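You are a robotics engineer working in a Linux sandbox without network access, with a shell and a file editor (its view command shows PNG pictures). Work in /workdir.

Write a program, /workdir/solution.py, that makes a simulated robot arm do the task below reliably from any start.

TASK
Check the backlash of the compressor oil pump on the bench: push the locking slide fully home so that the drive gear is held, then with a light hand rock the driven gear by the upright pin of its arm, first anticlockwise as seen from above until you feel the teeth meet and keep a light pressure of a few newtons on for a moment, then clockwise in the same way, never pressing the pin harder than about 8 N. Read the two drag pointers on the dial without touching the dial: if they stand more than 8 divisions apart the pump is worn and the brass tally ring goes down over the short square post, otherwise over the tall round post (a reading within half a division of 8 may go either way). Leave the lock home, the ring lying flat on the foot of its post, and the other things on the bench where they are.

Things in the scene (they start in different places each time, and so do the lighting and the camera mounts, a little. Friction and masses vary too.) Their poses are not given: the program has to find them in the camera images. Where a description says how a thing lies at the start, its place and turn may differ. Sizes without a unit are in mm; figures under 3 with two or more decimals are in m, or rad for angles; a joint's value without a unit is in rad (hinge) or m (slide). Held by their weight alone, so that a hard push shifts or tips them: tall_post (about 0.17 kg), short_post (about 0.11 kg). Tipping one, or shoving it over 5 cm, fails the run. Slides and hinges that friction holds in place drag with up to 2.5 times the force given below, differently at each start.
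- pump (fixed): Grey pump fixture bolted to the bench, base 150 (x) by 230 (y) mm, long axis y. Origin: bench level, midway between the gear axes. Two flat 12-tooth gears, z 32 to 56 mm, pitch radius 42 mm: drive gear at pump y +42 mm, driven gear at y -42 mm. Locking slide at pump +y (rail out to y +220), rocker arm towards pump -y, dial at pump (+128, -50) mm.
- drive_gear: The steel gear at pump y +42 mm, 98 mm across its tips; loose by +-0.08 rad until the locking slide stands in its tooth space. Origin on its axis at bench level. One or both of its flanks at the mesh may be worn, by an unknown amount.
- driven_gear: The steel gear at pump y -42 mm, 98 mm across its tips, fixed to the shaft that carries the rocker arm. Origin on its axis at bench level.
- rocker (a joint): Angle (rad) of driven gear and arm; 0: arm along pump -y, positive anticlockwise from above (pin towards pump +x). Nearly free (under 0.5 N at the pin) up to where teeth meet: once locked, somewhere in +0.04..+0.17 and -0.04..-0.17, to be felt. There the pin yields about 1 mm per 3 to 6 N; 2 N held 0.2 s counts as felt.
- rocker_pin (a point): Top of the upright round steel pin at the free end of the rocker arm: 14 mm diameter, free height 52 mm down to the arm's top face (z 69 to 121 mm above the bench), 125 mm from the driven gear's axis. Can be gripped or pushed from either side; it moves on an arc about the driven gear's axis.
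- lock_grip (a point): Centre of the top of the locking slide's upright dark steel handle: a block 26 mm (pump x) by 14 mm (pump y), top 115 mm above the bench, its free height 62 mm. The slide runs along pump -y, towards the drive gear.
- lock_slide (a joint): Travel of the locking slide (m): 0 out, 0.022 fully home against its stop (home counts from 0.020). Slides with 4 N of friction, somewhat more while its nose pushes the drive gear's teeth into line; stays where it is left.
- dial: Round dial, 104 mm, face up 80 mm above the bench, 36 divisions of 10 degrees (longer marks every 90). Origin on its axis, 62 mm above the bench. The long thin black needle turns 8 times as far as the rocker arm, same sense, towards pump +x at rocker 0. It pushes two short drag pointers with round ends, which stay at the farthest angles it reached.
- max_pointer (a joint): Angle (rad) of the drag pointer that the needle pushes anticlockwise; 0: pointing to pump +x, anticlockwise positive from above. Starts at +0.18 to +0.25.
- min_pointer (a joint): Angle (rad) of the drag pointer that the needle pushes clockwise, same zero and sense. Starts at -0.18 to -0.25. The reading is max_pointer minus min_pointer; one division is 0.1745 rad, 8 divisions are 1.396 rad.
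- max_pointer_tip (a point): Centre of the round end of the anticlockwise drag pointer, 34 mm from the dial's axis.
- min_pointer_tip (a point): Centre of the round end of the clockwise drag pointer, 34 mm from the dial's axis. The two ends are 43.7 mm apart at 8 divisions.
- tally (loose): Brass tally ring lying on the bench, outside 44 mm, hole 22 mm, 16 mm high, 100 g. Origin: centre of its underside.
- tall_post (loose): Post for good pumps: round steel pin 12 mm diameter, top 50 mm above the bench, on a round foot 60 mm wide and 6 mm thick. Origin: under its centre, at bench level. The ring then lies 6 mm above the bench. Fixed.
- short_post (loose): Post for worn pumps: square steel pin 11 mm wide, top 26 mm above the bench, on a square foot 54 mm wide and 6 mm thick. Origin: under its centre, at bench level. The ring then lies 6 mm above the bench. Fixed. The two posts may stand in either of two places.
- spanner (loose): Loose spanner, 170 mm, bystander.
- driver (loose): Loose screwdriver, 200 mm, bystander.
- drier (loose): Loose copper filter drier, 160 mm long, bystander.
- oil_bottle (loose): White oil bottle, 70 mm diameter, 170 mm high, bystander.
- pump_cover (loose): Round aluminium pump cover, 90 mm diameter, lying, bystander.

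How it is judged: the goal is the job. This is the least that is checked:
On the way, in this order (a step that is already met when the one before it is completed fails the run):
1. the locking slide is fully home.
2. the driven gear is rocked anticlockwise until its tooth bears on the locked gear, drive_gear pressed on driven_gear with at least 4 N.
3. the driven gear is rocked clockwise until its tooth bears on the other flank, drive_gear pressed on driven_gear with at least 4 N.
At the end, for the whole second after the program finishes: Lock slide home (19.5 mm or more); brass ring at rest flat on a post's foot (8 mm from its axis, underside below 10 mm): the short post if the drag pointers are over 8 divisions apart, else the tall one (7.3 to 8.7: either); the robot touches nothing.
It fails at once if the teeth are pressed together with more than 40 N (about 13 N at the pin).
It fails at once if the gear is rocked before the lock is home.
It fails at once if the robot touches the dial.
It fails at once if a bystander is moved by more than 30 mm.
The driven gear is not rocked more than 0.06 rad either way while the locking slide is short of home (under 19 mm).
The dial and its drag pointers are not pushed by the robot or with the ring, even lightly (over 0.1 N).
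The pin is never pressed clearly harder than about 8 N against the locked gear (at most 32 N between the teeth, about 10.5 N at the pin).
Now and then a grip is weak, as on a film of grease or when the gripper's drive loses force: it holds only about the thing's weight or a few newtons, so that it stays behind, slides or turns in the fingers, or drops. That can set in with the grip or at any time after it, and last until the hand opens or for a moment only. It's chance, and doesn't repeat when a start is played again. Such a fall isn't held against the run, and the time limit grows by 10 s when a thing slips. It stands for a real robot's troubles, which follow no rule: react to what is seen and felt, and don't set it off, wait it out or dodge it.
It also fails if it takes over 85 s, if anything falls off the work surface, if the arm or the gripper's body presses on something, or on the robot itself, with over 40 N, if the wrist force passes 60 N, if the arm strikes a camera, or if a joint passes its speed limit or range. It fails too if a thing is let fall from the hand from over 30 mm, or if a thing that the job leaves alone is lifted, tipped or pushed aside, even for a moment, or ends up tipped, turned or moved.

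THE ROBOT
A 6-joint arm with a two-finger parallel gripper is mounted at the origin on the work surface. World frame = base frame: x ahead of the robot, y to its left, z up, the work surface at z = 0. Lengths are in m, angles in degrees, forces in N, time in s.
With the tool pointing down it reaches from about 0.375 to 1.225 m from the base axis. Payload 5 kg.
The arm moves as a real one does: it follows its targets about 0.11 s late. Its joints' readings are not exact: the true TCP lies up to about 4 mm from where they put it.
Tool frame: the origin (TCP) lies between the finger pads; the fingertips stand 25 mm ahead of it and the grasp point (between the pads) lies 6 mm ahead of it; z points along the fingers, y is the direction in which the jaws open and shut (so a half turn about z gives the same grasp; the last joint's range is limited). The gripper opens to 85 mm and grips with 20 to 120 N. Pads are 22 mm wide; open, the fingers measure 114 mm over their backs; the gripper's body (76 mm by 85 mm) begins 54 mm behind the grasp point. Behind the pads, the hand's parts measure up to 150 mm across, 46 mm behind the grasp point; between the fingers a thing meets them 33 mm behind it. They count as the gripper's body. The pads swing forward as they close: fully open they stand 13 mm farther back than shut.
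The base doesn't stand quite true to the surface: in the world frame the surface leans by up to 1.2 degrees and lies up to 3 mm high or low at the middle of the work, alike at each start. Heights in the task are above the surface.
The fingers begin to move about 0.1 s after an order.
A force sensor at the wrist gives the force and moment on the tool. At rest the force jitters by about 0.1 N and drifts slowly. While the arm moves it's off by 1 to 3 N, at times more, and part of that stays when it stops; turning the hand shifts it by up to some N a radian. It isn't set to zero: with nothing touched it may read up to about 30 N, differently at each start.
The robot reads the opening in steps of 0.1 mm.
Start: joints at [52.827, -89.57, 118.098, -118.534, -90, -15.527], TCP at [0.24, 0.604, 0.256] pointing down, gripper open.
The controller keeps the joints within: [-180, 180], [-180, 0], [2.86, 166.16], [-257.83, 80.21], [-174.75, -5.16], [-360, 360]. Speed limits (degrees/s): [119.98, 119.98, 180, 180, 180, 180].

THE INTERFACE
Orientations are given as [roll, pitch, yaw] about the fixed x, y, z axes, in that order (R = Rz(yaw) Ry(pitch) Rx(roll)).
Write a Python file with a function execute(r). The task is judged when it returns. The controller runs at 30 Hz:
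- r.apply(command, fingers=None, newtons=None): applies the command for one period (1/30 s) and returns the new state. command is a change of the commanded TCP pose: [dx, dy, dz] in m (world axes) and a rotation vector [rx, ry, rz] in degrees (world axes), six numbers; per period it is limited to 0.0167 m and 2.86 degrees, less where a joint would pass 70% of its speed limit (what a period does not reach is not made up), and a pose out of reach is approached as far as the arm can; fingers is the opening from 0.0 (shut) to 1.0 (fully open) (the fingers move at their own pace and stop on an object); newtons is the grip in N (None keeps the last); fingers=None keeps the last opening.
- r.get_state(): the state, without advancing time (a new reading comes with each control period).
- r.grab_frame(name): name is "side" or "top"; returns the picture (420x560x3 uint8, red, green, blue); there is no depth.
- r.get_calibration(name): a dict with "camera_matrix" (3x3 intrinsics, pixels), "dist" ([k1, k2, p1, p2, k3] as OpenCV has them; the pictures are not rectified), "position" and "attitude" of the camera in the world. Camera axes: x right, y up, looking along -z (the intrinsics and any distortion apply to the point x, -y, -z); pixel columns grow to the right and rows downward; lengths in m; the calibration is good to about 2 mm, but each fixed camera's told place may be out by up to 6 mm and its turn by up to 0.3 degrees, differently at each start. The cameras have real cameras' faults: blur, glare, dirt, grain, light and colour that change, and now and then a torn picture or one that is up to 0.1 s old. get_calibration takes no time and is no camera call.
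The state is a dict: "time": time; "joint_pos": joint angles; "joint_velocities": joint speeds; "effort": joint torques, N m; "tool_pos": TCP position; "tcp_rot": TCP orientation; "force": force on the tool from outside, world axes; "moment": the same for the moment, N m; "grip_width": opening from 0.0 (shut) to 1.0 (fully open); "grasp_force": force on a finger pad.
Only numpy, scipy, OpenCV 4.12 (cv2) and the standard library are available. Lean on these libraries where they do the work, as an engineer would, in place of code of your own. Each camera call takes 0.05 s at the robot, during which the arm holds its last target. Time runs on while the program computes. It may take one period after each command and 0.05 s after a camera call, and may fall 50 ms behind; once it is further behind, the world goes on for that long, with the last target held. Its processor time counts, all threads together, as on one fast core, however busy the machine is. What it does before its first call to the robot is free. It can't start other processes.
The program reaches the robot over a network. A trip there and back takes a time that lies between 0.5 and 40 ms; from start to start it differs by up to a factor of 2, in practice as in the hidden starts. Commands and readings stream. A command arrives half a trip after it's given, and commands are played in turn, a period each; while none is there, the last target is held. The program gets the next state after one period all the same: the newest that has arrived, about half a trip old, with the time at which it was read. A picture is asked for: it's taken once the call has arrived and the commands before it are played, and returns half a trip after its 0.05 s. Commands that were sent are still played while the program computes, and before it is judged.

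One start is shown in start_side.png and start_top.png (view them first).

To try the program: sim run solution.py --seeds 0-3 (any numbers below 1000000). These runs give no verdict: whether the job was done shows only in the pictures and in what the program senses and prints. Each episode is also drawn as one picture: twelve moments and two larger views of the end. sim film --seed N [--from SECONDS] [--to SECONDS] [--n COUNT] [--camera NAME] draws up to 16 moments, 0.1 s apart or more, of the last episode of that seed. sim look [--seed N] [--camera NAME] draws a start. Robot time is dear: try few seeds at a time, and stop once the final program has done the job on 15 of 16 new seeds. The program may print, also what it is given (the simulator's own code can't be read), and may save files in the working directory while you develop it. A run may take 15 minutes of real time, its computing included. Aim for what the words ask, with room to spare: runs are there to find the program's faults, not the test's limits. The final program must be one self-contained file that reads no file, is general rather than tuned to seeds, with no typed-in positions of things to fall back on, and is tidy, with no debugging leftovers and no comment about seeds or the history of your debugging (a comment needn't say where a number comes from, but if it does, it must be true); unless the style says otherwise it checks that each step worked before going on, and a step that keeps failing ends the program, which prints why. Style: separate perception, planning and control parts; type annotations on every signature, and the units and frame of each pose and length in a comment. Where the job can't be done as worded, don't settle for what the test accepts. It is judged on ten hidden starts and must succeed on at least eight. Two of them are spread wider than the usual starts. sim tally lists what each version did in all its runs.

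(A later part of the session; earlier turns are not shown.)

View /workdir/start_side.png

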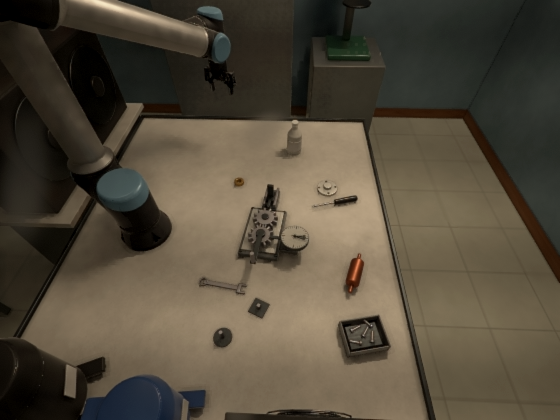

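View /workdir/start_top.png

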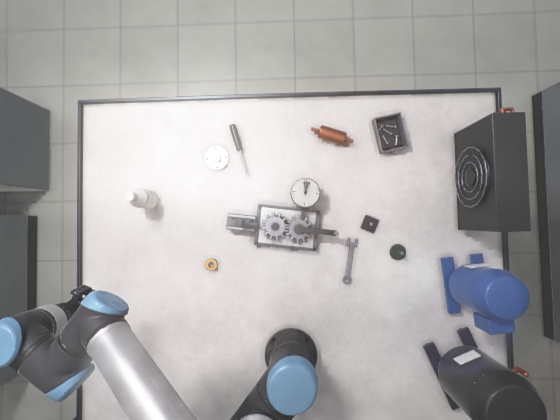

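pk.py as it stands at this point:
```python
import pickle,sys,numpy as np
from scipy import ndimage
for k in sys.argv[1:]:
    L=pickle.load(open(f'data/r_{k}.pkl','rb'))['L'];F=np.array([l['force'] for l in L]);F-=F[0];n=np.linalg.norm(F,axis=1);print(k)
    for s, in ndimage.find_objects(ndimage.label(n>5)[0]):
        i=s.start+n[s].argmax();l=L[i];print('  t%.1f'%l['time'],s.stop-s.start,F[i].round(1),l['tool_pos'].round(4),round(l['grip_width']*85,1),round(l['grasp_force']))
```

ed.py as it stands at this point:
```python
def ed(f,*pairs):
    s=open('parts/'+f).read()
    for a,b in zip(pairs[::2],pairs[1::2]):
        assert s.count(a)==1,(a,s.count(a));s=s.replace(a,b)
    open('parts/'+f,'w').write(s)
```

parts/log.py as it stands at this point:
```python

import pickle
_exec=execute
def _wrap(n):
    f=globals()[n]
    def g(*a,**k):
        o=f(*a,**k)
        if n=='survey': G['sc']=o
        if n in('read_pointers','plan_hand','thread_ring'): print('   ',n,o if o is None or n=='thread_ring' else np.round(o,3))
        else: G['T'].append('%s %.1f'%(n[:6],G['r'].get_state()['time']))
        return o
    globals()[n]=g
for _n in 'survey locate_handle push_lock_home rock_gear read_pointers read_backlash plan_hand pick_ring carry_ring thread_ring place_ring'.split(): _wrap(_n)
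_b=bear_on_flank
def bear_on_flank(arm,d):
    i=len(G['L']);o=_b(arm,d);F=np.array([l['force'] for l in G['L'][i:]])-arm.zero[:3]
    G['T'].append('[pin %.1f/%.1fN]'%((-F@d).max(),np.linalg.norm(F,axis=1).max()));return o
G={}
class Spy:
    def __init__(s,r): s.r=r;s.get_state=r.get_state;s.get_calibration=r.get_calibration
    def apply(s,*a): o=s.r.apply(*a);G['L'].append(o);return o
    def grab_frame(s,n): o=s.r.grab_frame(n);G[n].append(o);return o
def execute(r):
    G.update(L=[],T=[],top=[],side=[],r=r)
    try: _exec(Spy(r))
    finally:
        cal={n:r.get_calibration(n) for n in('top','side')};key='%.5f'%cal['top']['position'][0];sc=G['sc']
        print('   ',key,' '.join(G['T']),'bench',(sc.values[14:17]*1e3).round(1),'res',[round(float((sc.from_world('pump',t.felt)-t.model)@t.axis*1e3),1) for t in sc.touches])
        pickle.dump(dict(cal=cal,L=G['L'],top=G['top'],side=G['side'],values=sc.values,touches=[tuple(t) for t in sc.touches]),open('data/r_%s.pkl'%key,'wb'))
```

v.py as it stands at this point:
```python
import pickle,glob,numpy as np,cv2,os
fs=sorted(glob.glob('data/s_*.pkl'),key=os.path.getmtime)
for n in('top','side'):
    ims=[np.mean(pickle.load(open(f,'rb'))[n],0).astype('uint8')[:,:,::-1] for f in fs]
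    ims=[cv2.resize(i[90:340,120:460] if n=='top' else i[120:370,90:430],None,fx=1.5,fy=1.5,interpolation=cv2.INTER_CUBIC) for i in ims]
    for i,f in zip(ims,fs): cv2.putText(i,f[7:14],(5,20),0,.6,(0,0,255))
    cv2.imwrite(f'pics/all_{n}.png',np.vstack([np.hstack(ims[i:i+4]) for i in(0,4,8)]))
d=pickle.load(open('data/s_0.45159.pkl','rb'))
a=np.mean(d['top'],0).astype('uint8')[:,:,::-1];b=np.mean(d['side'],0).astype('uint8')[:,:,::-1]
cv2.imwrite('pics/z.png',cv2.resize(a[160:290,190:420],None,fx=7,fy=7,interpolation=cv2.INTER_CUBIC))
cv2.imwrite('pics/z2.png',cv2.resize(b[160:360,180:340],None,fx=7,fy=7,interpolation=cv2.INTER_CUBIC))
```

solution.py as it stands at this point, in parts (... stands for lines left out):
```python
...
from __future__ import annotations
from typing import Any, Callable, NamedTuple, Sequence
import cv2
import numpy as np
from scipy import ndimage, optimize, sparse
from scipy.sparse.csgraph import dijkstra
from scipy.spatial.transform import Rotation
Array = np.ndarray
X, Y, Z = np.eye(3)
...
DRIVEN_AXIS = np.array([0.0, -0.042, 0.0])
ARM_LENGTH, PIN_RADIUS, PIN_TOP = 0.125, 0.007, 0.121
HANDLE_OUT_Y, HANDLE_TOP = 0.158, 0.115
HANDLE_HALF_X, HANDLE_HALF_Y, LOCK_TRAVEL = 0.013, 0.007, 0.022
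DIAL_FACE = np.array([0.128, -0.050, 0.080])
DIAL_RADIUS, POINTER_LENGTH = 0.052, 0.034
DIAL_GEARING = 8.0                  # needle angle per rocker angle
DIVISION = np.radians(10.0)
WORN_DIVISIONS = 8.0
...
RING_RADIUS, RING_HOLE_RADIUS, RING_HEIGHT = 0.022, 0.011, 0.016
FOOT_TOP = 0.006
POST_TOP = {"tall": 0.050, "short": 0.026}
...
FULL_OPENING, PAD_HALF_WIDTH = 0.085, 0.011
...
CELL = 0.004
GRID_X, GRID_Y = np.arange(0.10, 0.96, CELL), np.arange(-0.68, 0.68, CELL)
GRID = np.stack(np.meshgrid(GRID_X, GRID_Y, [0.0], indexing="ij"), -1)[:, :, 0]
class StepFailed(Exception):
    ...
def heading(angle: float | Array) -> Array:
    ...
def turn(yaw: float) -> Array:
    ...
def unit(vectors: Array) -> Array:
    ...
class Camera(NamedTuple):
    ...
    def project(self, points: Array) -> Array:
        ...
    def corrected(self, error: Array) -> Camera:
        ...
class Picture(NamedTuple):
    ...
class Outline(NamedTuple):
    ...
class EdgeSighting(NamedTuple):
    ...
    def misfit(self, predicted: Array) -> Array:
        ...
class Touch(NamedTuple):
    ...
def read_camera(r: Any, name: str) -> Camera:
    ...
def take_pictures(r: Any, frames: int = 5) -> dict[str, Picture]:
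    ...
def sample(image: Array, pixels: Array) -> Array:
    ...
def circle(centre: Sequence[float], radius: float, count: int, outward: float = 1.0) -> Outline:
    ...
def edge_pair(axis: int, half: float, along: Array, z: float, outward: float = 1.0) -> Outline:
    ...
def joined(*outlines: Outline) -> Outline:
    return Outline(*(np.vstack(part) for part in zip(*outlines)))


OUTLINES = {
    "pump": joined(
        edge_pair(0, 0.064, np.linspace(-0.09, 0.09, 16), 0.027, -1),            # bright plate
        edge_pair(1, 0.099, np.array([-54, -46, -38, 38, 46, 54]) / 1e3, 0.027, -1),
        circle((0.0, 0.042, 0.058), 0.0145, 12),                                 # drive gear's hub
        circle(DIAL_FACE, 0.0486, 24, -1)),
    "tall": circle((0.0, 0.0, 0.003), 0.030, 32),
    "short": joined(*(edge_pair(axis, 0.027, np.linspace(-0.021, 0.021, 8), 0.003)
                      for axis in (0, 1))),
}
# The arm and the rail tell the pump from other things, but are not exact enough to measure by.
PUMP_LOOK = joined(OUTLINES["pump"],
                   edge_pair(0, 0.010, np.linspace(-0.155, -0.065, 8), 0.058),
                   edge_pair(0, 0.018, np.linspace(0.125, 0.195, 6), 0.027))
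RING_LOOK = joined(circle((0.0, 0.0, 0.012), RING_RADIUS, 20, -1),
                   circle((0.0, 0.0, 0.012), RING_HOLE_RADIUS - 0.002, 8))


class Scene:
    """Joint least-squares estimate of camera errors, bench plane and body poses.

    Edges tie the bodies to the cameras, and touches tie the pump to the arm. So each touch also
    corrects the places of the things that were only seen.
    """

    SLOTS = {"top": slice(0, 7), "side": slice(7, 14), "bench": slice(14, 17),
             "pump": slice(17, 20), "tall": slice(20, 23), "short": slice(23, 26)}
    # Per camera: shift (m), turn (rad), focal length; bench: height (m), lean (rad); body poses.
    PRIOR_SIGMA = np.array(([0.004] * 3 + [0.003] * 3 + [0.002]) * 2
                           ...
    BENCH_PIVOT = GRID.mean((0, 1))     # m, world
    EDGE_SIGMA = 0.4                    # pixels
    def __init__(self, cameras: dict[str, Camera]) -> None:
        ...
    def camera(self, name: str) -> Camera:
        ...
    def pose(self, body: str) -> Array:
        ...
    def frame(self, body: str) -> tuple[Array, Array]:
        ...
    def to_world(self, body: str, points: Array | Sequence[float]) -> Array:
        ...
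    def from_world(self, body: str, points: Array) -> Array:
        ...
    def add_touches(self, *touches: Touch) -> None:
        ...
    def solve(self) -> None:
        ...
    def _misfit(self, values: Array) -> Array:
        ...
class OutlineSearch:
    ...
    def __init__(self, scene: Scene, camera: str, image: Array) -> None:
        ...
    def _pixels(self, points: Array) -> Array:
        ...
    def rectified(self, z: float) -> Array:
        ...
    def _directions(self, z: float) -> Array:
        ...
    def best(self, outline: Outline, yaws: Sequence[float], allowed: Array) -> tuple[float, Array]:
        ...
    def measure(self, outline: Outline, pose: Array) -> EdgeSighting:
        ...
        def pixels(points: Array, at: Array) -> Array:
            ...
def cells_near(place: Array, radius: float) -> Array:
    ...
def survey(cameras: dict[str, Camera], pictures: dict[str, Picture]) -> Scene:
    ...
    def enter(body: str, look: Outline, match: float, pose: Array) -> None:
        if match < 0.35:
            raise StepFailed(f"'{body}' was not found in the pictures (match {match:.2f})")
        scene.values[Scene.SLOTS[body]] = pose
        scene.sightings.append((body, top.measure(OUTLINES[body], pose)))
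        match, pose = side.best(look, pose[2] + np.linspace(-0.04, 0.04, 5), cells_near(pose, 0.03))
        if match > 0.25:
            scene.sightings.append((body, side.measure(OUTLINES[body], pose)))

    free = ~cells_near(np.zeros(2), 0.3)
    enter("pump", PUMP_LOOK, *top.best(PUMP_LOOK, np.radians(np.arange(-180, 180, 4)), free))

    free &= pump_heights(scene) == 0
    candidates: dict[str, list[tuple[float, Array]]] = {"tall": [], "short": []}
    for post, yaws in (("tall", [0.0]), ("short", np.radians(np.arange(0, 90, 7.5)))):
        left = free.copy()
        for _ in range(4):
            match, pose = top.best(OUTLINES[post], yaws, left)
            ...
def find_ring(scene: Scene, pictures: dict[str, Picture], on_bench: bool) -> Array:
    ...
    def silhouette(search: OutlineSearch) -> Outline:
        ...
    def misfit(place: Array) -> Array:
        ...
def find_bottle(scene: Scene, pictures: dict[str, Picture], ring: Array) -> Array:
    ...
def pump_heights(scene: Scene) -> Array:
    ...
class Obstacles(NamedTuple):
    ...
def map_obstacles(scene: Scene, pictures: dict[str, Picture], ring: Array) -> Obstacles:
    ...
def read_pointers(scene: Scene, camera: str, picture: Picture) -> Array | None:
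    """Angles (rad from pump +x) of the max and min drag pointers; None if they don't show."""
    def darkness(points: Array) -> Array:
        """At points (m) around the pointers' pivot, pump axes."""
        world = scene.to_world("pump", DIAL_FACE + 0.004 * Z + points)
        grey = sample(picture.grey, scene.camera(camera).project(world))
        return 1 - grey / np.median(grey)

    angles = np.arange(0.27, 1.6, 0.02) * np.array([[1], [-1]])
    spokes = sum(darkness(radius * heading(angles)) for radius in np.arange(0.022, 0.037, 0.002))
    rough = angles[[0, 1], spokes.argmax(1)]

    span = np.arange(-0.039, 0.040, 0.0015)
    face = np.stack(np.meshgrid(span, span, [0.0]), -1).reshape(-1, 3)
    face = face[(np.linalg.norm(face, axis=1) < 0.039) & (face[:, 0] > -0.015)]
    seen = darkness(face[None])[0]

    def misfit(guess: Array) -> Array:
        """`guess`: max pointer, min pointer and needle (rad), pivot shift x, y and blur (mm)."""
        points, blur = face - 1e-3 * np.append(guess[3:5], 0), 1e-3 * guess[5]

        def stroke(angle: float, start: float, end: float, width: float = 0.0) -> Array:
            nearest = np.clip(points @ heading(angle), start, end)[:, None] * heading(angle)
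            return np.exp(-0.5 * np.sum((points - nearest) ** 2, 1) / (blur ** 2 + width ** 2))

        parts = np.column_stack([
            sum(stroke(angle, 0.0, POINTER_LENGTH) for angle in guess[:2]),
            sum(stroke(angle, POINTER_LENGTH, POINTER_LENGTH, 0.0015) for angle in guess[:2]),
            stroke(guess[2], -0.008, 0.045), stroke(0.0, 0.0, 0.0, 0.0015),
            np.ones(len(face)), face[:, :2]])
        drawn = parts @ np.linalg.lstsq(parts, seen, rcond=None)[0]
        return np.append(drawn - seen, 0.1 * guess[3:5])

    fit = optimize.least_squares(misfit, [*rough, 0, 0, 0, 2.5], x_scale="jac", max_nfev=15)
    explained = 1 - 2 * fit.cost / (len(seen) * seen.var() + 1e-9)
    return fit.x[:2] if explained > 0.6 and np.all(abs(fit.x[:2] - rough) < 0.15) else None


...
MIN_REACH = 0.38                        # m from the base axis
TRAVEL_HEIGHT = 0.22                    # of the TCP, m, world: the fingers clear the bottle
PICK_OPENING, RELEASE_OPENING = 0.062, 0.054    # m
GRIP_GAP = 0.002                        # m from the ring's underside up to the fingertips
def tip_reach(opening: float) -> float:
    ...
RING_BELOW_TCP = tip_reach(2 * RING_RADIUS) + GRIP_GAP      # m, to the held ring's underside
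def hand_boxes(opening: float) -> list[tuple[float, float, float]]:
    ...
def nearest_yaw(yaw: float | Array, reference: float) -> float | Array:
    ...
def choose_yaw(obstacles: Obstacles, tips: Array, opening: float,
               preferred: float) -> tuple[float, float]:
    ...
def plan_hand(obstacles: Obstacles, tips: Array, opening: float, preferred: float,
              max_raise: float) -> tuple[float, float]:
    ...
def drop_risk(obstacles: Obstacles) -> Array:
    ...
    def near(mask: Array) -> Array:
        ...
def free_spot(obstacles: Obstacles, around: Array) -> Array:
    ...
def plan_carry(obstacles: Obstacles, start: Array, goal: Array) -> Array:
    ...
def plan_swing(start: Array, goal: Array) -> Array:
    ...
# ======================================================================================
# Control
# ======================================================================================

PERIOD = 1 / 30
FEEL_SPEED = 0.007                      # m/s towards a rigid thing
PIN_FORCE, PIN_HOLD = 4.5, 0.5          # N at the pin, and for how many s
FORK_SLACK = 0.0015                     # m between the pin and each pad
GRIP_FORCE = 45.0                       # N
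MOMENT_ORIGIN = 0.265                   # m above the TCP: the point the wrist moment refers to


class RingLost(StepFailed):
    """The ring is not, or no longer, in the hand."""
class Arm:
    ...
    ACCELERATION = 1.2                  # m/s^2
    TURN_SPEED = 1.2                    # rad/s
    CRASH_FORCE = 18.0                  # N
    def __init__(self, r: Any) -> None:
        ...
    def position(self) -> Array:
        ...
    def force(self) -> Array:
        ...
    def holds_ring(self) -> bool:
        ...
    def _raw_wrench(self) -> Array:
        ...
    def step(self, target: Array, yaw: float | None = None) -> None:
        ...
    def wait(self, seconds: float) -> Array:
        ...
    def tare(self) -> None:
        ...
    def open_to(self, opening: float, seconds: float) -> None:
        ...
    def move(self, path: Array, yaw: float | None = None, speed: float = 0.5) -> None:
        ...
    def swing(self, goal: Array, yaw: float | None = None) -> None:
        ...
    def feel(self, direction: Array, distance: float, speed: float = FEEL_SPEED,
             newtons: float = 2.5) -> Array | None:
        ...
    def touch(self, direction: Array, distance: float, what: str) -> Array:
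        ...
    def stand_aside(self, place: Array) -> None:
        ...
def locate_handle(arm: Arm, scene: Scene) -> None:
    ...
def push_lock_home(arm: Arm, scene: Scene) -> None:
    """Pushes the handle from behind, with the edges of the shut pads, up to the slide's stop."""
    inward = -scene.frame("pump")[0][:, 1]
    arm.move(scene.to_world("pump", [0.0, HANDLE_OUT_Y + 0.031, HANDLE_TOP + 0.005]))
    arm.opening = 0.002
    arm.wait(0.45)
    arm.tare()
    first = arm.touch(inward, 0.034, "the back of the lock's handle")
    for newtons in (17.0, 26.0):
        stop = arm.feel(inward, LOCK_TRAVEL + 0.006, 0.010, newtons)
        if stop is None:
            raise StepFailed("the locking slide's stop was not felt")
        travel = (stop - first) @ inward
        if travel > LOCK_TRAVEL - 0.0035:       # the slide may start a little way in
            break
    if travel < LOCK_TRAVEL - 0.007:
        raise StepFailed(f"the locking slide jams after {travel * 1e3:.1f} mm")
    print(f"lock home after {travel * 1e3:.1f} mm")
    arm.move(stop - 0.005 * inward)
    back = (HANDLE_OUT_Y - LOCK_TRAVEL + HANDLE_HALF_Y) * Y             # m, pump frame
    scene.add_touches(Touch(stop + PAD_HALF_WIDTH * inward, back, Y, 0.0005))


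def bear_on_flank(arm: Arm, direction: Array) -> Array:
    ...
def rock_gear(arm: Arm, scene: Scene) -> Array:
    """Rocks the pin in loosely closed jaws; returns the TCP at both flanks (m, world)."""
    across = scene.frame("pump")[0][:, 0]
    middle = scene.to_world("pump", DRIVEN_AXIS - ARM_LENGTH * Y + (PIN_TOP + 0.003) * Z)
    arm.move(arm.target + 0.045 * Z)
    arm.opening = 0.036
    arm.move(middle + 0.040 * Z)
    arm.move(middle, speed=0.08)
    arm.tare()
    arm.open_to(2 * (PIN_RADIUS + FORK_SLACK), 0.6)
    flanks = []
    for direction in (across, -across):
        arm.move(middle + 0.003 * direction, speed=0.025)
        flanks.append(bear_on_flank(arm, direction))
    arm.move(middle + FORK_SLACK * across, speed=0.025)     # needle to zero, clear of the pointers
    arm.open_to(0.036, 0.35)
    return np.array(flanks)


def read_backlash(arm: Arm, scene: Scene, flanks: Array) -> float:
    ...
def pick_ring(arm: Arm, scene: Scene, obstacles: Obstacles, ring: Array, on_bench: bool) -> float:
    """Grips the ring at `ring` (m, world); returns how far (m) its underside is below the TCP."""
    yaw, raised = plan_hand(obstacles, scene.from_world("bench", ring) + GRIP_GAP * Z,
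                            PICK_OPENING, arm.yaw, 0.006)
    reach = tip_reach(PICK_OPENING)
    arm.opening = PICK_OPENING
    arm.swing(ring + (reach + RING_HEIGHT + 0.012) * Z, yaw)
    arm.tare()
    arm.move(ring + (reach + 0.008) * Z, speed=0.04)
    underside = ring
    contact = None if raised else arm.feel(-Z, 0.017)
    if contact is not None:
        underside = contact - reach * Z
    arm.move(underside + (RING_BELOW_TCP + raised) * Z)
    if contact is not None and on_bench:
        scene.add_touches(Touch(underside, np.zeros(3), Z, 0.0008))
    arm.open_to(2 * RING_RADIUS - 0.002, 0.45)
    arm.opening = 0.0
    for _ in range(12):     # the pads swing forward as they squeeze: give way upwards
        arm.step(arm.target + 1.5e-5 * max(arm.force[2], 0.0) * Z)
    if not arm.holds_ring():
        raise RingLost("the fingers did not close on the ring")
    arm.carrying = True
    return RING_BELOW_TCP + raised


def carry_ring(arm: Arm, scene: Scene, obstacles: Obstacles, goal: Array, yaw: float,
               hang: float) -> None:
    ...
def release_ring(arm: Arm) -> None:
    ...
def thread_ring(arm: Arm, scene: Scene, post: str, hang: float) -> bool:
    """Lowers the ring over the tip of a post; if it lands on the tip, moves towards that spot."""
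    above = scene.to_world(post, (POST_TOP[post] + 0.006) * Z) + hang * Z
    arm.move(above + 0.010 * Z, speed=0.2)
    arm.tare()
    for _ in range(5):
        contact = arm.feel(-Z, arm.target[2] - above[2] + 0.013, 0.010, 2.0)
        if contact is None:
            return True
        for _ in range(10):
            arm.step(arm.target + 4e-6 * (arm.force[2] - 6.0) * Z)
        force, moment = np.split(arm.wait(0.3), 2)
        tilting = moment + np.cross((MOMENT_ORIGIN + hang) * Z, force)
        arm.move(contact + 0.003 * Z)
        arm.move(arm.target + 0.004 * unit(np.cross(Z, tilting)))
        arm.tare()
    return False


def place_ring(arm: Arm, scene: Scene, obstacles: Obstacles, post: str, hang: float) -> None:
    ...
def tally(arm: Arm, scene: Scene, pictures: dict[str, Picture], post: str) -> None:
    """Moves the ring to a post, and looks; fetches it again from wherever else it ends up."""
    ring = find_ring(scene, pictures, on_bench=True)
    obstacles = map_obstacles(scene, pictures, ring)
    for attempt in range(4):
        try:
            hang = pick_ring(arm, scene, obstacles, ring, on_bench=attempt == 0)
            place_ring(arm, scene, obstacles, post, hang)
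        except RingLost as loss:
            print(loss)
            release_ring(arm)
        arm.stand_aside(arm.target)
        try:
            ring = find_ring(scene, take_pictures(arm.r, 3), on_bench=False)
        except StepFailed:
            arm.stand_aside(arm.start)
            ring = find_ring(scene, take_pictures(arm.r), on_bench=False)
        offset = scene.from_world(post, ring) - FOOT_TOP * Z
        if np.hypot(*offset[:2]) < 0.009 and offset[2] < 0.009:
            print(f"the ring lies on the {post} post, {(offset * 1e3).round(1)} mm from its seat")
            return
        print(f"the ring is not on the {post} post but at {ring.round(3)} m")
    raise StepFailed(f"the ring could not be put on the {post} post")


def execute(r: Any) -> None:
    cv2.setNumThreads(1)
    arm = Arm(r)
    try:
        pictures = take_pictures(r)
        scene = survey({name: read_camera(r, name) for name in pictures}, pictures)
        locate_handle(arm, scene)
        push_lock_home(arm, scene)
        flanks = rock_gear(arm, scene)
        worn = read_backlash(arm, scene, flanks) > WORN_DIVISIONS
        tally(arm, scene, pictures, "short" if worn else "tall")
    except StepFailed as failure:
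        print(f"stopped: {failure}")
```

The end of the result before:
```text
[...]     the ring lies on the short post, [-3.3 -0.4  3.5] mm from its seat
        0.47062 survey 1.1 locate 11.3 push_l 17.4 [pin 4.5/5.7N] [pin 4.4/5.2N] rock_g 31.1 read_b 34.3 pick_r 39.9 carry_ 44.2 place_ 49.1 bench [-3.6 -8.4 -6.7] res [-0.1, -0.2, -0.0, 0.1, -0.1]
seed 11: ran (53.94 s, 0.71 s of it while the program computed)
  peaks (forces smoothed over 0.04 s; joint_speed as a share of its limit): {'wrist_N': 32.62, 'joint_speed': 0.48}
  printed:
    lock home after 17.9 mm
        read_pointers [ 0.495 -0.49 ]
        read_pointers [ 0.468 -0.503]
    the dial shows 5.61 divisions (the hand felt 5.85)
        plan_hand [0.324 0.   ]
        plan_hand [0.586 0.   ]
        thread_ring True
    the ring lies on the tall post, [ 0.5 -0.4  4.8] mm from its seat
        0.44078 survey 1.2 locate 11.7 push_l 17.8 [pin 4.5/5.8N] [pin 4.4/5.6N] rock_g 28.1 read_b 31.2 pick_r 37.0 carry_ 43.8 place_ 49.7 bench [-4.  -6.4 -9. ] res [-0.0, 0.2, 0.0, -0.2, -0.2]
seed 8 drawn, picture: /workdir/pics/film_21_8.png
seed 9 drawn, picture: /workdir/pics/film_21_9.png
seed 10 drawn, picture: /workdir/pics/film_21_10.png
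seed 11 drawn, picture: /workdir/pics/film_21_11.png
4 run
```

```bash
cd /workdir; python3 pk.py 0.46589 0.44423 0.47062 0.44078; cat > tr.py <<'E'
import pickle,sys,numpy as np
L=pickle.load(open(f'data/r_{sys.argv[1]}.pkl','rb'))['L'];a,b,n=map(float,sys.argv[2:5]);L=[l for l in L if a<l['time']<b]
for l in L[::int(n)]: print('%.2f'%l['time'],(l['tool_pos']*1e3).round(1),(l['force']-L[0]['force']).round(1),(l['moment']-L[0]['moment']).round(2),round(l['grip_width']*85,1),round(l['grasp_force']))
E
python3 tr.py 0.46589 34.5 51 7; sim film --seed 8 --from 35 --to 58
```

View /workdir/pics/film_21_8.png

```text
0.46589
  t6.0 4 [-6.4 -1.1 13.5] [0.5399 0.2505 0.1339] 4.0 7
  t10.2 3 [-7.4 -0.3  6.7] [0.554  0.2507 0.112 ] 60.1 4
  t15.6 77 [-1.1 24.4  1.3] [0.5369 0.2493 0.1143] 2.0 12
  t22.6 18 [-4.2  0.3  3.9] [ 0.5553 -0.0713  0.1188] 17.1 2
  t26.4 19 [ 4.8 -0.2 -3.5] [ 0.5301 -0.0718  0.1189] 17.1 2
  t35.6 4 [-11.2  -5.4  26.8] [0.3492 0.3096 0.0119] 61.9 14
  t36.3 3 [-4.3 -1.9 19.6] [0.3491 0.3097 0.0175] 43.0 28
  t44.4 1 [-1.   0.6  5.1] [ 0.4703 -0.4491  0.0749] 42.2 46
  t46.1 1 [-1.1  0.6  5.4] [ 0.4681 -0.4525  0.075 ] 42.2 46
  t47.9 3 [-1.4  1.1  8.3] [ 0.4641 -0.452   0.0748] 42.2 47
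  t49.7 3 [-1.2  0.8  6.8] [ 0.468  -0.4518  0.0749] 42.2 46
  t56.6 4 [-2.2  2.7 16.5] [ 0.6039 -0.4801  0.0268] 42.2 47
  t58.0 2 [-1.5 -4.7  2. ] [ 0.6064 -0.4758  0.2132] 54.0 0
  t64.9 3 [-4.5  5.  11.9] [ 0.6023 -0.4851  0.0211] 61.9 6
  t65.6 2 [-1.6  1.9 11.2] [ 0.6023 -0.4851  0.0266] 43.0 28
  t72.2 4 [-1.1  2.2 12.2] [ 0.4744 -0.4491  0.0315] 42.2 47
  t73.6 2 [-4.  -4.8  2.4] [ 0.4791 -0.4448  0.2154] 54.0 0
0.44423
  t6.7 3 [-5.3  1.8 11.8] [0.5244 0.03   0.1357] 4.0 6
  t10.9 3 [-7.6  2.6  7.5] [0.5377 0.0253 0.1138] 60.1 4
  t14.7 2 [2.  6.5 0.1] [0.5265 0.0447 0.1161] 2.0 3
  t17.2 73 [ 5.5 22.9  5. ] [0.5191 0.0238 0.1162] 2.0 12
  t24.3 2 [-3.   3.1  2.9] [ 0.4302 -0.2849  0.1194] 17.1 2
  t25.3 17 [-3.8  3.1  3.3] [ 0.4303 -0.2849  0.1194] 17.1 2
  t30.1 15 [ 4.4 -0.9 -3.2] [ 0.398  -0.2736  0.1195] 17.1 2
  t39.4 4 [-11.2  -2.5  23.5] [0.491  0.2304 0.0139] 61.9 12
  t40.0 3 [-4.3 -0.8 15.7] [0.491  0.2304 0.0194] 42.9 22
  t48.1 2 [-1.5  1.1  7. ] [ 0.6206 -0.3248  0.0318] 41.9 46
  t49.4 1 [-3.5 -3.8  1.4] [ 0.6211 -0.3241  0.2001] 54.0 0
0.47062
  t6.8 3 [-5.2  0.5 10.9] [0.5684 0.1236 0.1354] 4.0 6
  t11.1 4 [-9.3  1.   8.6] [0.5836 0.1216 0.1135] 60.1 5
  t17.3 70 [ 3.7 22.2  0.1] [0.5658 0.1178 0.1159] 2.0 11
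  t25.2 18 [-4.3  1.8  3.2] [ 0.5412 -0.2025  0.1221] 17.1 2
  t29.7 14 [ 4.4 -0.4 -2.9] [ 0.5099 -0.1984  0.1221] 17.1 2
  t38.9 3 [-7.5 -4.4 18.3] [0.3635 0.3501 0.0116] 61.9 9
  t39.6 3 [-3.4 -2.  15.5] [0.3634 0.3501 0.0172] 42.9 22
  t48.6 2 [-1.3  1.3  8.2] [ 0.5113 -0.4133  0.0315] 41.9 46
  t50.0 3 [-3.7 -3.9  3.3] [ 0.5159 -0.4086  0.2158] 54.0 0
0.44078
  t6.8 4 [-6.4  0.7 12.7] [0.5946 0.0952 0.1358] 4.0 7
  t11.5 4 [-8.   3.6  7.3] [0.6106 0.0871 0.114 ] 60.1 5
  t15.4 1 [ 2.2  4.7 -1.1] [0.6019 0.1081 0.1161] 2.0 3
  t16.3 50 [ 2.4  5.2 -0.4] [0.5982 0.1008 0.1161] 2.0 3
  t17.6 17 [15.5 30.1 -6.7] [0.5938 0.092  0.1164] 2.0 17
  t23.3 19 [-4.7  1.1  3.5] [ 0.4582 -0.1989  0.12  ] 17.1 2
  t26.9 16 [ 3.6 -2.4 -3.2] [ 0.4412 -0.1905  0.12  ] 17.1 2
  t36.0 4 [-10.6  -5.8  23.5] [0.4553 0.4608 0.0117] 62.1 12
  t36.8 3 [-2.7 -1.4 14. ] [0.4554 0.4609 0.0173] 43.0 27
  t49.2 3 [-1.5  1.2  8.5] [ 0.5792 -0.3426  0.0317] 42.1 46
  t50.6 3 [-2.4 -3.3  4.3] [ 0.5856 -0.3317  0.224 ] 54.0 0
34.52 [348.9 309.6  19.3] [0. 0. 0.] [0. 0. 0.] 61.9 0
34.75 [348.9 309.6  17.7] [-0.1  0.  -0.1] [-0.    0.01  0.  ] 61.9 0
34.98 [348.9 309.6  16. ] [-0.  -0.1 -0.2] [ 0.01  0.01 -0.  ] 61.9 0
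35.22 [348.9 309.6  14.4] [ 0.  -0.1  0. ] [0. 0. 0.] 61.9 0
35.45 [348.9 309.6  12.8] [-0.2 -0.   0.2] [0.   0.01 0.  ] 61.9 0
35.68 [348.9 309.6  12.3] [-1.3 -0.1  0.4] [-0.04  0.32 -0.01] 61.9 1
35.92 [349.  309.7  17.3] [ 0.2  0.  -0.2] [ 0.01 -0.    0.01] 61.0 0
36.15 [348.9 309.6  17.4] [ 0.  -0.1 -0.2] [0. 0. 0.] 50.3 0
36.38 [349.4 309.8  17.8] [-1.8 -0.6 10.3] [-0.14  0.52  0.  ] 42.3 44
36.62 [348.9 309.6  18.2] [-0.  -0.2 -1.3] [-0. -0.  0.] 42.2 46
36.85 [348.6 309.5  27.4] [-0.6  0.1 -3.1] [-0.01 -0.   -0.  ] 42.2 46
37.08 [348.9 309.8  67.7] [0.1 0.  0.3] [ 0.01 -0.    0.01] 42.2 46
37.32 [348.7 309.1  85.6] [ 0.1  0.  -1. ] [ 0.05 -0.01  0.01] 42.2 46
37.55 [346.1 297.   85.7] [-0.7  0.8 -0.6] [0.07 0.01 0.  ] 42.2 46
37.78 [344.1 269.   85.8] [-0.6  0.2 -1.9] [0.07 0.01 0.  ] 42.2 46
38.02 [343.8 226.1  86. ] [-0.5  1.4 -0.3] [ 0.06  0.03 -0.  ] 42.2 46
38.25 [351.8 171.   86.2] [-0.8  0.3 -0.8] [0.04 0.07 0.01] 42.2 46
38.48 [371.1 107.1  86.4] [ 0.7  0.6 -1.1] [ 0.06 -0.02 -0.  ] 42.2 46
38.72 [381.7  33.2  86.7] [ 0.6 -0.3 -1.5] [ 0.04 -0.03  0.  ] 42.2 46
38.95 [382.3 -46.4  86.9] [-1.1 -0.2 -0. ] [0.02 0.1  0.  ] 42.2 46
39.18 [ 408.5 -120.6   87.5] [-0.3 -0.  -1.3] [-0.05  0.14  0.  ] 42.2 46
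39.42 [ 460.2 -181.1   87.9] [ 0.6 -0.1 -1.5] [ 0.1  -0.11  0.  ] 42.2 46
39.65 [ 477. -250.   88.] [ 1.3 -1.1 -1. ] [-0.03 -0.14  0.  ] 42.2 46
39.88 [ 458.7 -313.5   87.9] [-1.1  0.6 -1.3] [0.01 0.13 0.  ] 42.2 46
40.12 [ 460.4 -368.2   88.2] [ 0.2 -0.7 -1.1] [-0.04  0.08 -0.  ] 42.2 46
40.35 [ 471.8 -409.1   88.3] [-0.1  0.2 -1.7] [-0.03 -0.01 -0.  ] 42.2 46
40.58 [ 474.2 -436.5   88.4] [-0.1 -1.  -1.5] [-0.03  0.02  0.  ] 42.2 46
40.82 [ 474.2 -448.1   88.4] [ 0.1 -0.6 -1.3] [-0.02  0.04 -0.  ] 42.2 46
41.05 [ 474.2 -448.8   86.5] [-0.1  0.  -1.3] [ 0.04  0.03 -0.  ] 42.2 46
41.28 [ 474.2 -448.9   86.4] [-0.2 -0.1 -1.2] [0.03 0.04 0.  ] 42.2 46
41.52 [ 474.2 -448.9   85.2] [-0.1 -0.  -1.2] [0.04 0.03 0.  ] 42.2 46
41.75 [ 474.2 -448.9   82.9] [-0.4  0.3 -1. ] [0.04 0.03 0.01] 42.2 46
41.98 [ 474.2 -448.9   80.5] [ 0.  -0.1 -1. ] [0.04 0.04 0.  ] 42.2 46
42.22 [ 474.2 -448.9   78.2] [-0.2 -0.2 -1. ] [ 0.04  0.04 -0.  ] 42.2 46
42.45 [ 474.2 -448.9   75.9] [ 0.2 -0.1 -0.9] [0.04 0.03 0.  ] 42.2 46
42.68 [ 474.2 -448.8   74.5] [ 0.1 -0.1 -0.9] [ 0.07  0.05 -0.01] 42.2 46
42.92 [ 474.2 -448.9   74.7] [ 0.  0. -1.] [ 0.07  0.02 -0.  ] 42.2 46
43.15 [ 474.2 -448.9   74.6] [ 0.   0.1 -1.1] [0.07 0.03 0.01] 42.2 46
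43.38 [ 474.2 -448.8   75.6] [ 0.1 -0.4 -1.6] [0.04 0.04 0.01] 42.2 46
43.62 [ 471.2 -448.9   77.8] [-0.6 -0.1 -1.4] [0.04 0.09 0.  ] 42.2 46
43.85 [ 470.2 -448.9   77.8] [-0.  -0.2 -1.1] [ 0.04  0.04 -0.  ] 42.2 46
44.08 [ 470.2 -448.9   77.2] [ 0.   0.1 -0.7] [0.04 0.04 0.01] 42.2 46
44.32 [ 470.2 -449.    75.1] [-1.   0.3  3.9] [0.16 0.29 0.01] 42.2 46
44.55 [ 470.3 -449.1   75.3] [0.4 0.1 0.6] [ 0.11 -0.08  0.  ] 42.2 46
44.78 [ 470.3 -449.1   75.3] [0.2 0.3 1.3] [ 0.13 -0.01  0.  ] 42.2 46
45.02 [ 470.3 -449.    75.3] [0.2 0.1 1.1] [ 0.13 -0.04  0.  ] 42.2 46
45.25 [ 469.8 -449.5   78. ] [ 0.2  0.1 -0.9] [ 0.1 -0.   0. ] 42.2 46
45.48 [ 468.  -452.2   78.2] [-0.  -0.2 -1.2] [ 0.03  0.04 -0.  ] 42.2 46
45.72 [ 468.  -452.3   78.2] [-0.   0.1 -1.1] [0.04 0.03 0.  ] 42.2 46
45.95 [ 468.  -452.3   76.4] [ 0.2 -0.3 -0.8] [ 0.03  0.04 -0.  ] 42.2 46
46.18 [ 468.1 -452.5   75.2] [0.4 0.5 2.1] [ 0.24 -0.04  0.01] 42.2 46
46.42 [ 468.1 -452.4   75.3] [ 0.4 -0.1  0.8] [ 0.03 -0.04 -0.01] 42.2 46
46.65 [ 468.1 -452.4   75.3] [ 0.1 -0.   1.3] [ 0.07  0.02 -0.01] 42.2 46
46.88 [ 467.9 -452.2   76.2] [-0.1  0.3 -1.3] [0.04 0.04 0.  ] 42.2 46
47.12 [ 465.  -451.8   78.2] [-0.2  0.1 -0.7] [ 0.05  0.1  -0.  ] 42.2 46
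47.35 [ 464.  -451.7   78.3] [ 0.2 -0.1 -1.1] [0.04 0.04 0.  ] 42.2 46
47.58 [ 464.  -451.7   77.7] [ 0.  -0.  -1.3] [0.03 0.03 0.  ] 42.2 46
47.82 [ 464.  -451.7   75.4] [-0.1 -0.3 -0. ] [0.01 0.07 0.01] 42.2 46
48.05 [ 464.2 -451.9   75.2] [0.5 0.  1.9] [ 0.08 -0.15 -0.  ] 42.2 46
48.28 [ 464.1 -451.9   75.2] [ 0.3 -0.1  2.1] [ 0.04 -0.1   0.  ] 42.2 46
48.52 [ 464.1 -451.9   75.2] [ 0.2 -0.   2.2] [ 0.06 -0.08  0.  ] 42.2 46
48.75 [ 464.  -451.7   77.2] [-0.1  0.1 -0.7] [0.03 0.06 0.  ] 42.2 46
48.98 [ 467.6 -451.6   78. ] [ 0.1 -0.3 -1.2] [0.05 0.02 0.  ] 42.2 46
49.22 [ 467.9 -451.5   78. ] [-0.1 -0.2 -1.1] [ 0.05  0.03 -0.01] 42.2 46
49.45 [ 467.9 -451.5   76.8] [ 0.2  0.2 -1.2] [ 0.04  0.03 -0.01] 42.2 46
49.68 [ 468.  -451.8   74.9] [-1.3  0.7  6.6] [0.33 0.37 0.02] 42.2 46
49.92 [ 468.  -451.7   75.3] [0.6 0.  1.3] [ 0.05 -0.12 -0.01] 42.2 46
50.15 [ 468.1 -451.7   75.2] [0.3 0.  1.9] [ 0.09 -0.06 -0.01] 42.2 46
50.38 [ 468.  -451.7   75.4] [ 0.3 -0.   0.3] [ 0.03 -0.07  0.  ] 42.2 46
50.62 [ 467.5 -452.8   78. ] [ 0.1 -0.  -1.2] [0.07 0.02 0.01] 42.2 46
50.85 [ 466.8 -455.3   78.1] [ 0.  -0.1 -1. ] [0.03 0.04 0.01] 42.2 46
picture: /workdir/pics/part_0_8.png
```

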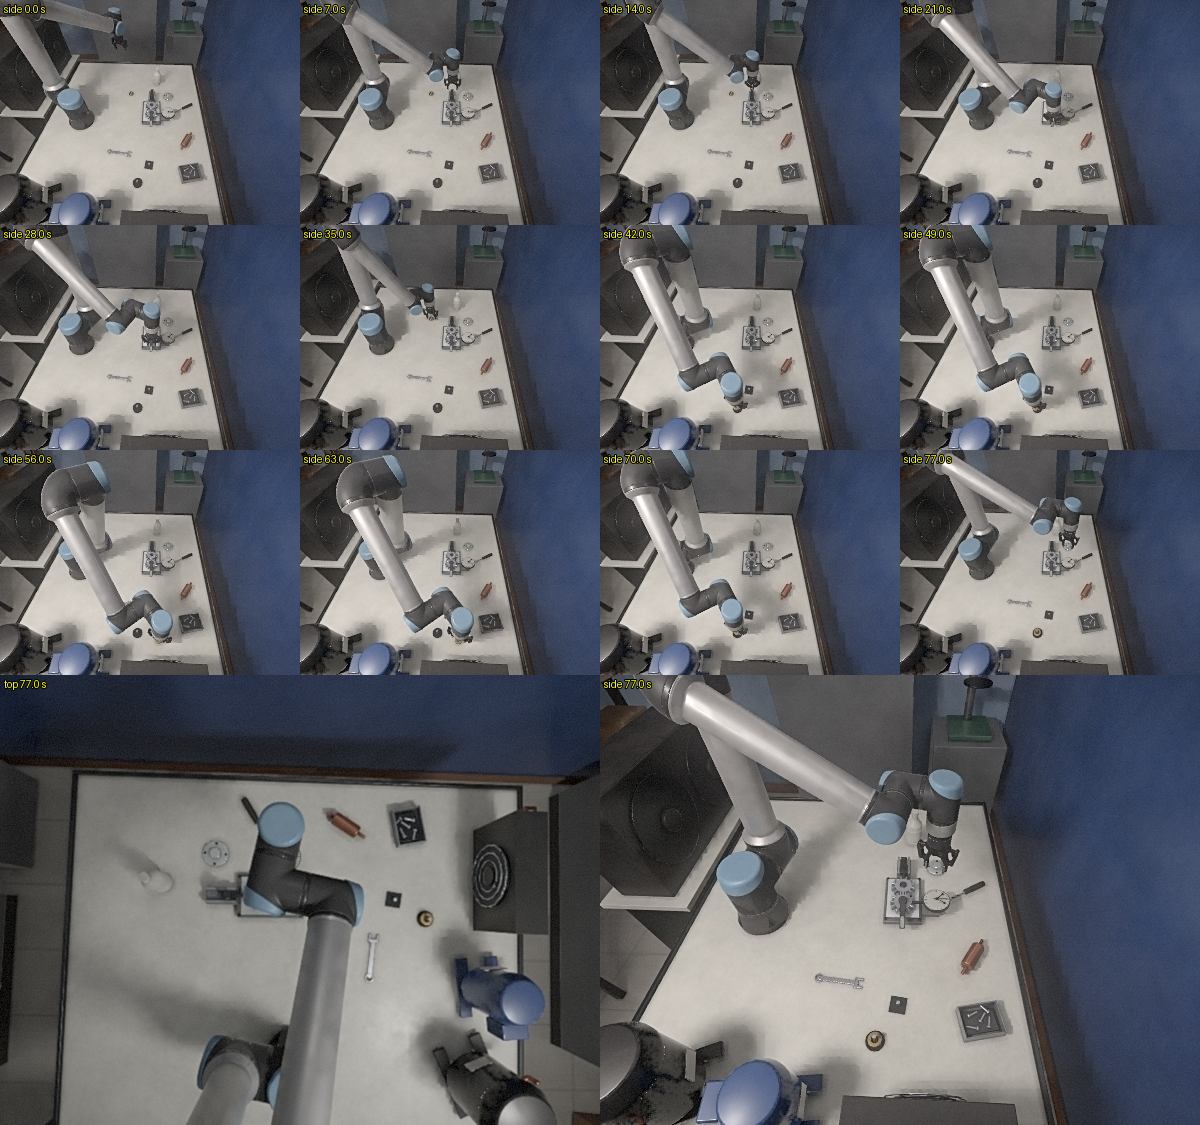

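```bash
cd /workdir; python3 - <<'E'
from ed import ed
ed('b_perc.py',"[0.003] * 3 + [0.002]","[0.003] * 3 + [0.003]")
ed('d_ctl.py',"""    for newtons in (17.0, 26.0):
        stop = arm.feel(inward, LOCK_TRAVEL + 0.006, 0.010, newtons)""","""    for speed, newtons in ((0.010, 17.0), (0.003, 24.0)):
        stop = arm.feel(inward, LOCK_TRAVEL + 0.006, speed, newtons)""",
"back, Y, 0.0005))\n","""back, Y, 0.0003))


def locate_pin(arm: Arm, scene: Scene) -> None:
    \"\"\"Touches the pin lightly along its arm, which does not rock it, with the shut pads.\"\"\"
    outward = -scene.frame("pump")[0][:, 1]
    flank = PIN_GRASP + PIN_RADIUS * Y                                  # m, pump frame
    beside = scene.to_world("pump", flank + (PAD_HALF_WIDTH + 0.005) * Y)
    arm.move(arm.target + 0.035 * Z)
    arm.move(beside + 0.035 * Z)
    arm.move(beside, speed=0.07)
    arm.tare()
    contact = arm.feel(outward, 0.011, 0.003, 1.2)
    if contact is None:
        raise StepFailed("the rocker's pin was not felt where it was seen")
    arm.move(contact - 0.003 * outward)
    scene.add_touches(Touch(contact + PAD_HALF_WIDTH * outward, flank, Y, 0.0003))
""",
"""DRIVEN_AXIS - ARM_LENGTH * Y + (PIN_TOP + 0.003) * Z)
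    arm.move(arm.target + 0.045 * Z)
    arm.opening = 0.036
    arm.move(middle + 0.040 * Z)
    arm.move(middle, speed=0.08)
""","""PIN_GRASP)
    arm.opening = 0.032
    arm.wait(0.5)
    arm.move(middle, speed=0.06)
""","arm.open_to(0.036, 0.35)","arm.open_to(0.032, 0.3)",
"        flanks = rock_gear","        locate_pin(arm, scene)\n        flanks = rock_gear",
"FORK_SLACK = ","PIN_GRASP = DRIVEN_AXIS - ARM_LENGTH * Y + (PIN_TOP + 0.003) * Z        # TCP, m, pump frame\nFORK_SLACK = ",
"""    yaw, raised = plan_hand(obstacles, scene.from_world("bench", ring) + GRIP_GAP * Z,
                            PICK_OPENING, arm.yaw, 0.006)
""","""    # The ring's place is least sure along the line of sight, so the jaws had best centre it there.
    sight = ring - scene.camera("side").position
    preferred = nearest_yaw(np.arctan2(sight[1], sight[0]) + np.pi / 2, arm.yaw)
    yaw, raised = plan_hand(obstacles, scene.from_world("bench", ring) + GRIP_GAP * Z,
                            PICK_OPENING, preferred, 0.006)
""","(reach + 0.008) * Z, speed=0.04","(reach + 0.007) * Z, speed=0.04","arm.feel(-Z, 0.017)","arm.feel(-Z, 0.018, 0.005)",
"""        contact = arm.feel(-Z, arm.target[2] - above[2] + 0.013, 0.010, 2.0)
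        if contact is None:
            return True
        for _ in range(10):
            arm.step(arm.target + 4e-6 * (arm.force[2] - 6.0) * Z)
        force, moment = np.split(arm.wait(0.3), 2)
""","""        for speed, newtons in ((0.010, 2.0), (0.004, 11.0)):
            contact = arm.feel(-Z, arm.target[2] - threaded, speed, newtons)
            if contact is None:
                return True
        for _ in range(10):
            arm.step(arm.target + 4e-6 * (arm.force[2] - 11.0) * Z)
        force, moment = np.split(arm.wait(0.3), 2)
""","""    above = scene.to_world(post, (POST_TOP[post] + 0.006) * Z) + hang * Z
    arm.move(above + 0.010 * Z, speed=0.2)
""","""    on_tip = scene.to_world(post, POST_TOP[post] * Z) + hang * Z        # TCP, m, world
    threaded = on_tip[2] - 0.007
    arm.move(on_tip + 0.015 * Z, speed=0.2)
""","for _ in range(5):\n        for speed","for _ in range(4):\n        for speed","offset[2] < 0.009","offset[2] < 0.013")
ed('log.py',"push_lock_home rock_gear","push_lock_home locate_pin rock_gear")
E
cat > parts/off.py <<'E'

_th=thread_ring
def thread_ring(arm,scene,post,hang):
    d=.008*heading(arm.zero[0]*7);print('    inject',(d*1e3).round(1));sl=Scene.SLOTS[post];p=scene.to_world(post,POST_TOP[post]*Z)
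    scene.values[sl]+=d;o=_th(arm,scene,post,hang);scene.values[sl]-=d;print('    ended',((arm.target-p)*1e3).round(1));return o
E
cat parts/[abcd]_*.py > solution.py; cat solution.py parts/off.py parts/log.py > dev.py; sim run dev.py --seeds 6-8
cat > t2.py <<'E'
import pickle,glob
src=open('solution.py').read()
for h in('0.001','0.004','0.007'):
  exec(src.replace("DIAL_FACE + 0.004 * Z + points","DIAL_FACE + %s * Z + points"%h).replace("    return fit.x[:2] if","    OUT[camera].append([*fit.x,explained])\n    return fit.x[:2] if"))
  OUT={'top':[],'side':[]};ims=[]
  for f in sorted(glob.glob('data/r_*')):
    d=pickle.load(open(f,'rb'))
    class R:
        it={n:iter(d[n][5:]) for n in OUT}
        def get_calibration(s,n): return d['cal'][n]
        def grab_frame(s,n): return next(s.it[n])
    r=R();p=take_pictures(r);sc=Scene({n:read_camera(r,n) for n in p});sc.values=d['values'];col=[]
    for n in p:
        read_pointers(sc,n,p[n]);g=np.linspace(.055,-.055,200);P=np.stack(np.meshgrid(g,g,[.004],indexing='ij'),-1)[:,:,0]
        a=sample(p[n].grey,sc.camera(n).project(sc.to_world('pump',DIAL_FACE+P)));col.append(np.clip(a/np.median(a)*200,0,255))
    ims.append(np.vstack(col))
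  for n in OUT: print(h,n,np.mean(OUT[n],0).round(3),np.min(OUT[n],0)[-1].round(2),np.std(OUT[n],0)[2].round(2))
cv2.imwrite('pics/z.png',np.hstack(ims))
E
python3 t2.py
```

View /workdir/pics/z.png

```text
seed 6: ran (59.99 s, 0.72 s of it while the program computed)
  peaks (forces smoothed over 0.04 s; joint_speed as a share of its limit): {'wrist_N': 21.15, 'joint_speed': 0.5}
  printed:
    lock home after 18.8 mm
        read_pointers [ 0.995 -0.567]
        read_pointers [ 0.991 -0.597]
    the dial shows 9.02 divisions (the hand felt 9.20)
        plan_hand [3.986 0.   ]
        plan_hand [2.764 0.   ]
        inject [-5.  -6.2  0. ]
        ended [-4.7 -2.5 17.9]
        thread_ring True
    the ring lies on the short post, [-3.9  2.6  0.1] mm from its seat
        0.47108 survey 1.1 locate 10.4 push_l 16.4 locate 21.1 [pin 4.5/5.8N] [pin 4.5/5.1N] rock_g 32.3 read_b 35.6 pick_r 42.9 carry_ 48.1 place_ 55.9 bench [-3.9 -7.5 -8.6] res [-0.3, -0.2, 0.0, -0.0, 0.1, 0.3]
seed 7: ran (62.73 s, 0.74 s of it while the program computed)
  peaks (forces smoothed over 0.04 s; joint_speed as a share of its limit): {'wrist_N': 27.07, 'joint_speed': 0.47}
  printed:
    lock home after 18.6 mm
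        read_pointers [ 0.446 -0.777]
        read_pointers [ 0.368 -0.764]
    the dial shows 6.75 divisions (the hand felt 7.18)
        plan_hand [0.479 0.   ]
        plan_hand [0.479 0.   ]
        inject [8.  0.2 0. ]
        ended [ 4.3  0.5 17.9]
        thread_ring True
    the ring lies on the tall post, [ 4.  -1.   5.5] mm from its seat
        0.43084 survey 1.1 locate 11.3 push_l 17.7 locate 22.4 [pin 4.5/5.9N] [pin 4.5/5.8N] rock_g 32.3 read_b 35.4 pick_r 41.0 carry_ 50.5 place_ 58.6 bench [-3.7 -7.5 -7.6] res [-0.3, 0.2, 0.1, -0.1, -0.2, 0.3]
seed 8: ran (59.38 s, 0.72 s of it while the program computed)
  peaks (forces smoothed over 0.04 s; joint_speed as a share of its limit): {'wrist_N': 22.31, 'joint_speed': 0.43}
  printed:
    lock home after 21.8 mm
        read_pointers [ 0.788 -0.6  ]
        read_pointers [ 0.775 -0.599]
    the dial shows 7.91 divisions (the hand felt 8.19)
        plan_hand [0.287 0.   ]
        plan_hand [0.113 0.   ]
        inject [-7.5  2.9  0. ]
        ended [-3.4  1.3 17.9]
        thread_ring True
    the ring lies on the tall post, [-5.3 -1.3  5.7] mm from its seat
        0.46589 survey 1.1 locate 10.4 push_l 15.7 locate 20.4 [pin 4.5/6.2N] [pin 4.6/5.8N] rock_g 30.9 read_b 34.2 pick_r 41.0 carry_ 45.1 place_ 55.2 bench [-5.4 -2.4 -4. ] res [0.1, -0.1, 0.0, -0.0, 0.0, -0.3]
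seed 6 drawn, picture: /workdir/pics/film_24_6.png
seed 7 drawn, picture: /workdir/pics/film_24_7.png
seed 8 drawn, picture: /workdir/pics/film_24_8.png
3 run
0.001 top [ 0.845 -0.643  0.009  0.85  -0.145  3.161  0.95 ] 0.92 0.05
0.001 side [ 0.817 -0.661  0.034  0.571  3.556  3.744  0.937] 0.92 0.06
0.004 top [ 0.845 -0.643  0.009  0.378 -0.053  3.149  0.949] 0.92 0.05
0.004 side [ 0.816 -0.661  0.032  0.369  1.509  3.695  0.938] 0.92 0.06
0.007 top [ 0.845 -0.642  0.009 -0.107  0.042  3.135  0.949] 0.92 0.05
0.007 side [ 0.815 -0.661  0.03   0.171 -0.527  3.651  0.934] 0.91 0.06
[ WARN:0@4.077] global loadsave.cpp:1063 imwrite_ Unsupported depth image for selected encoder is fallbacked to CV_8U.
```

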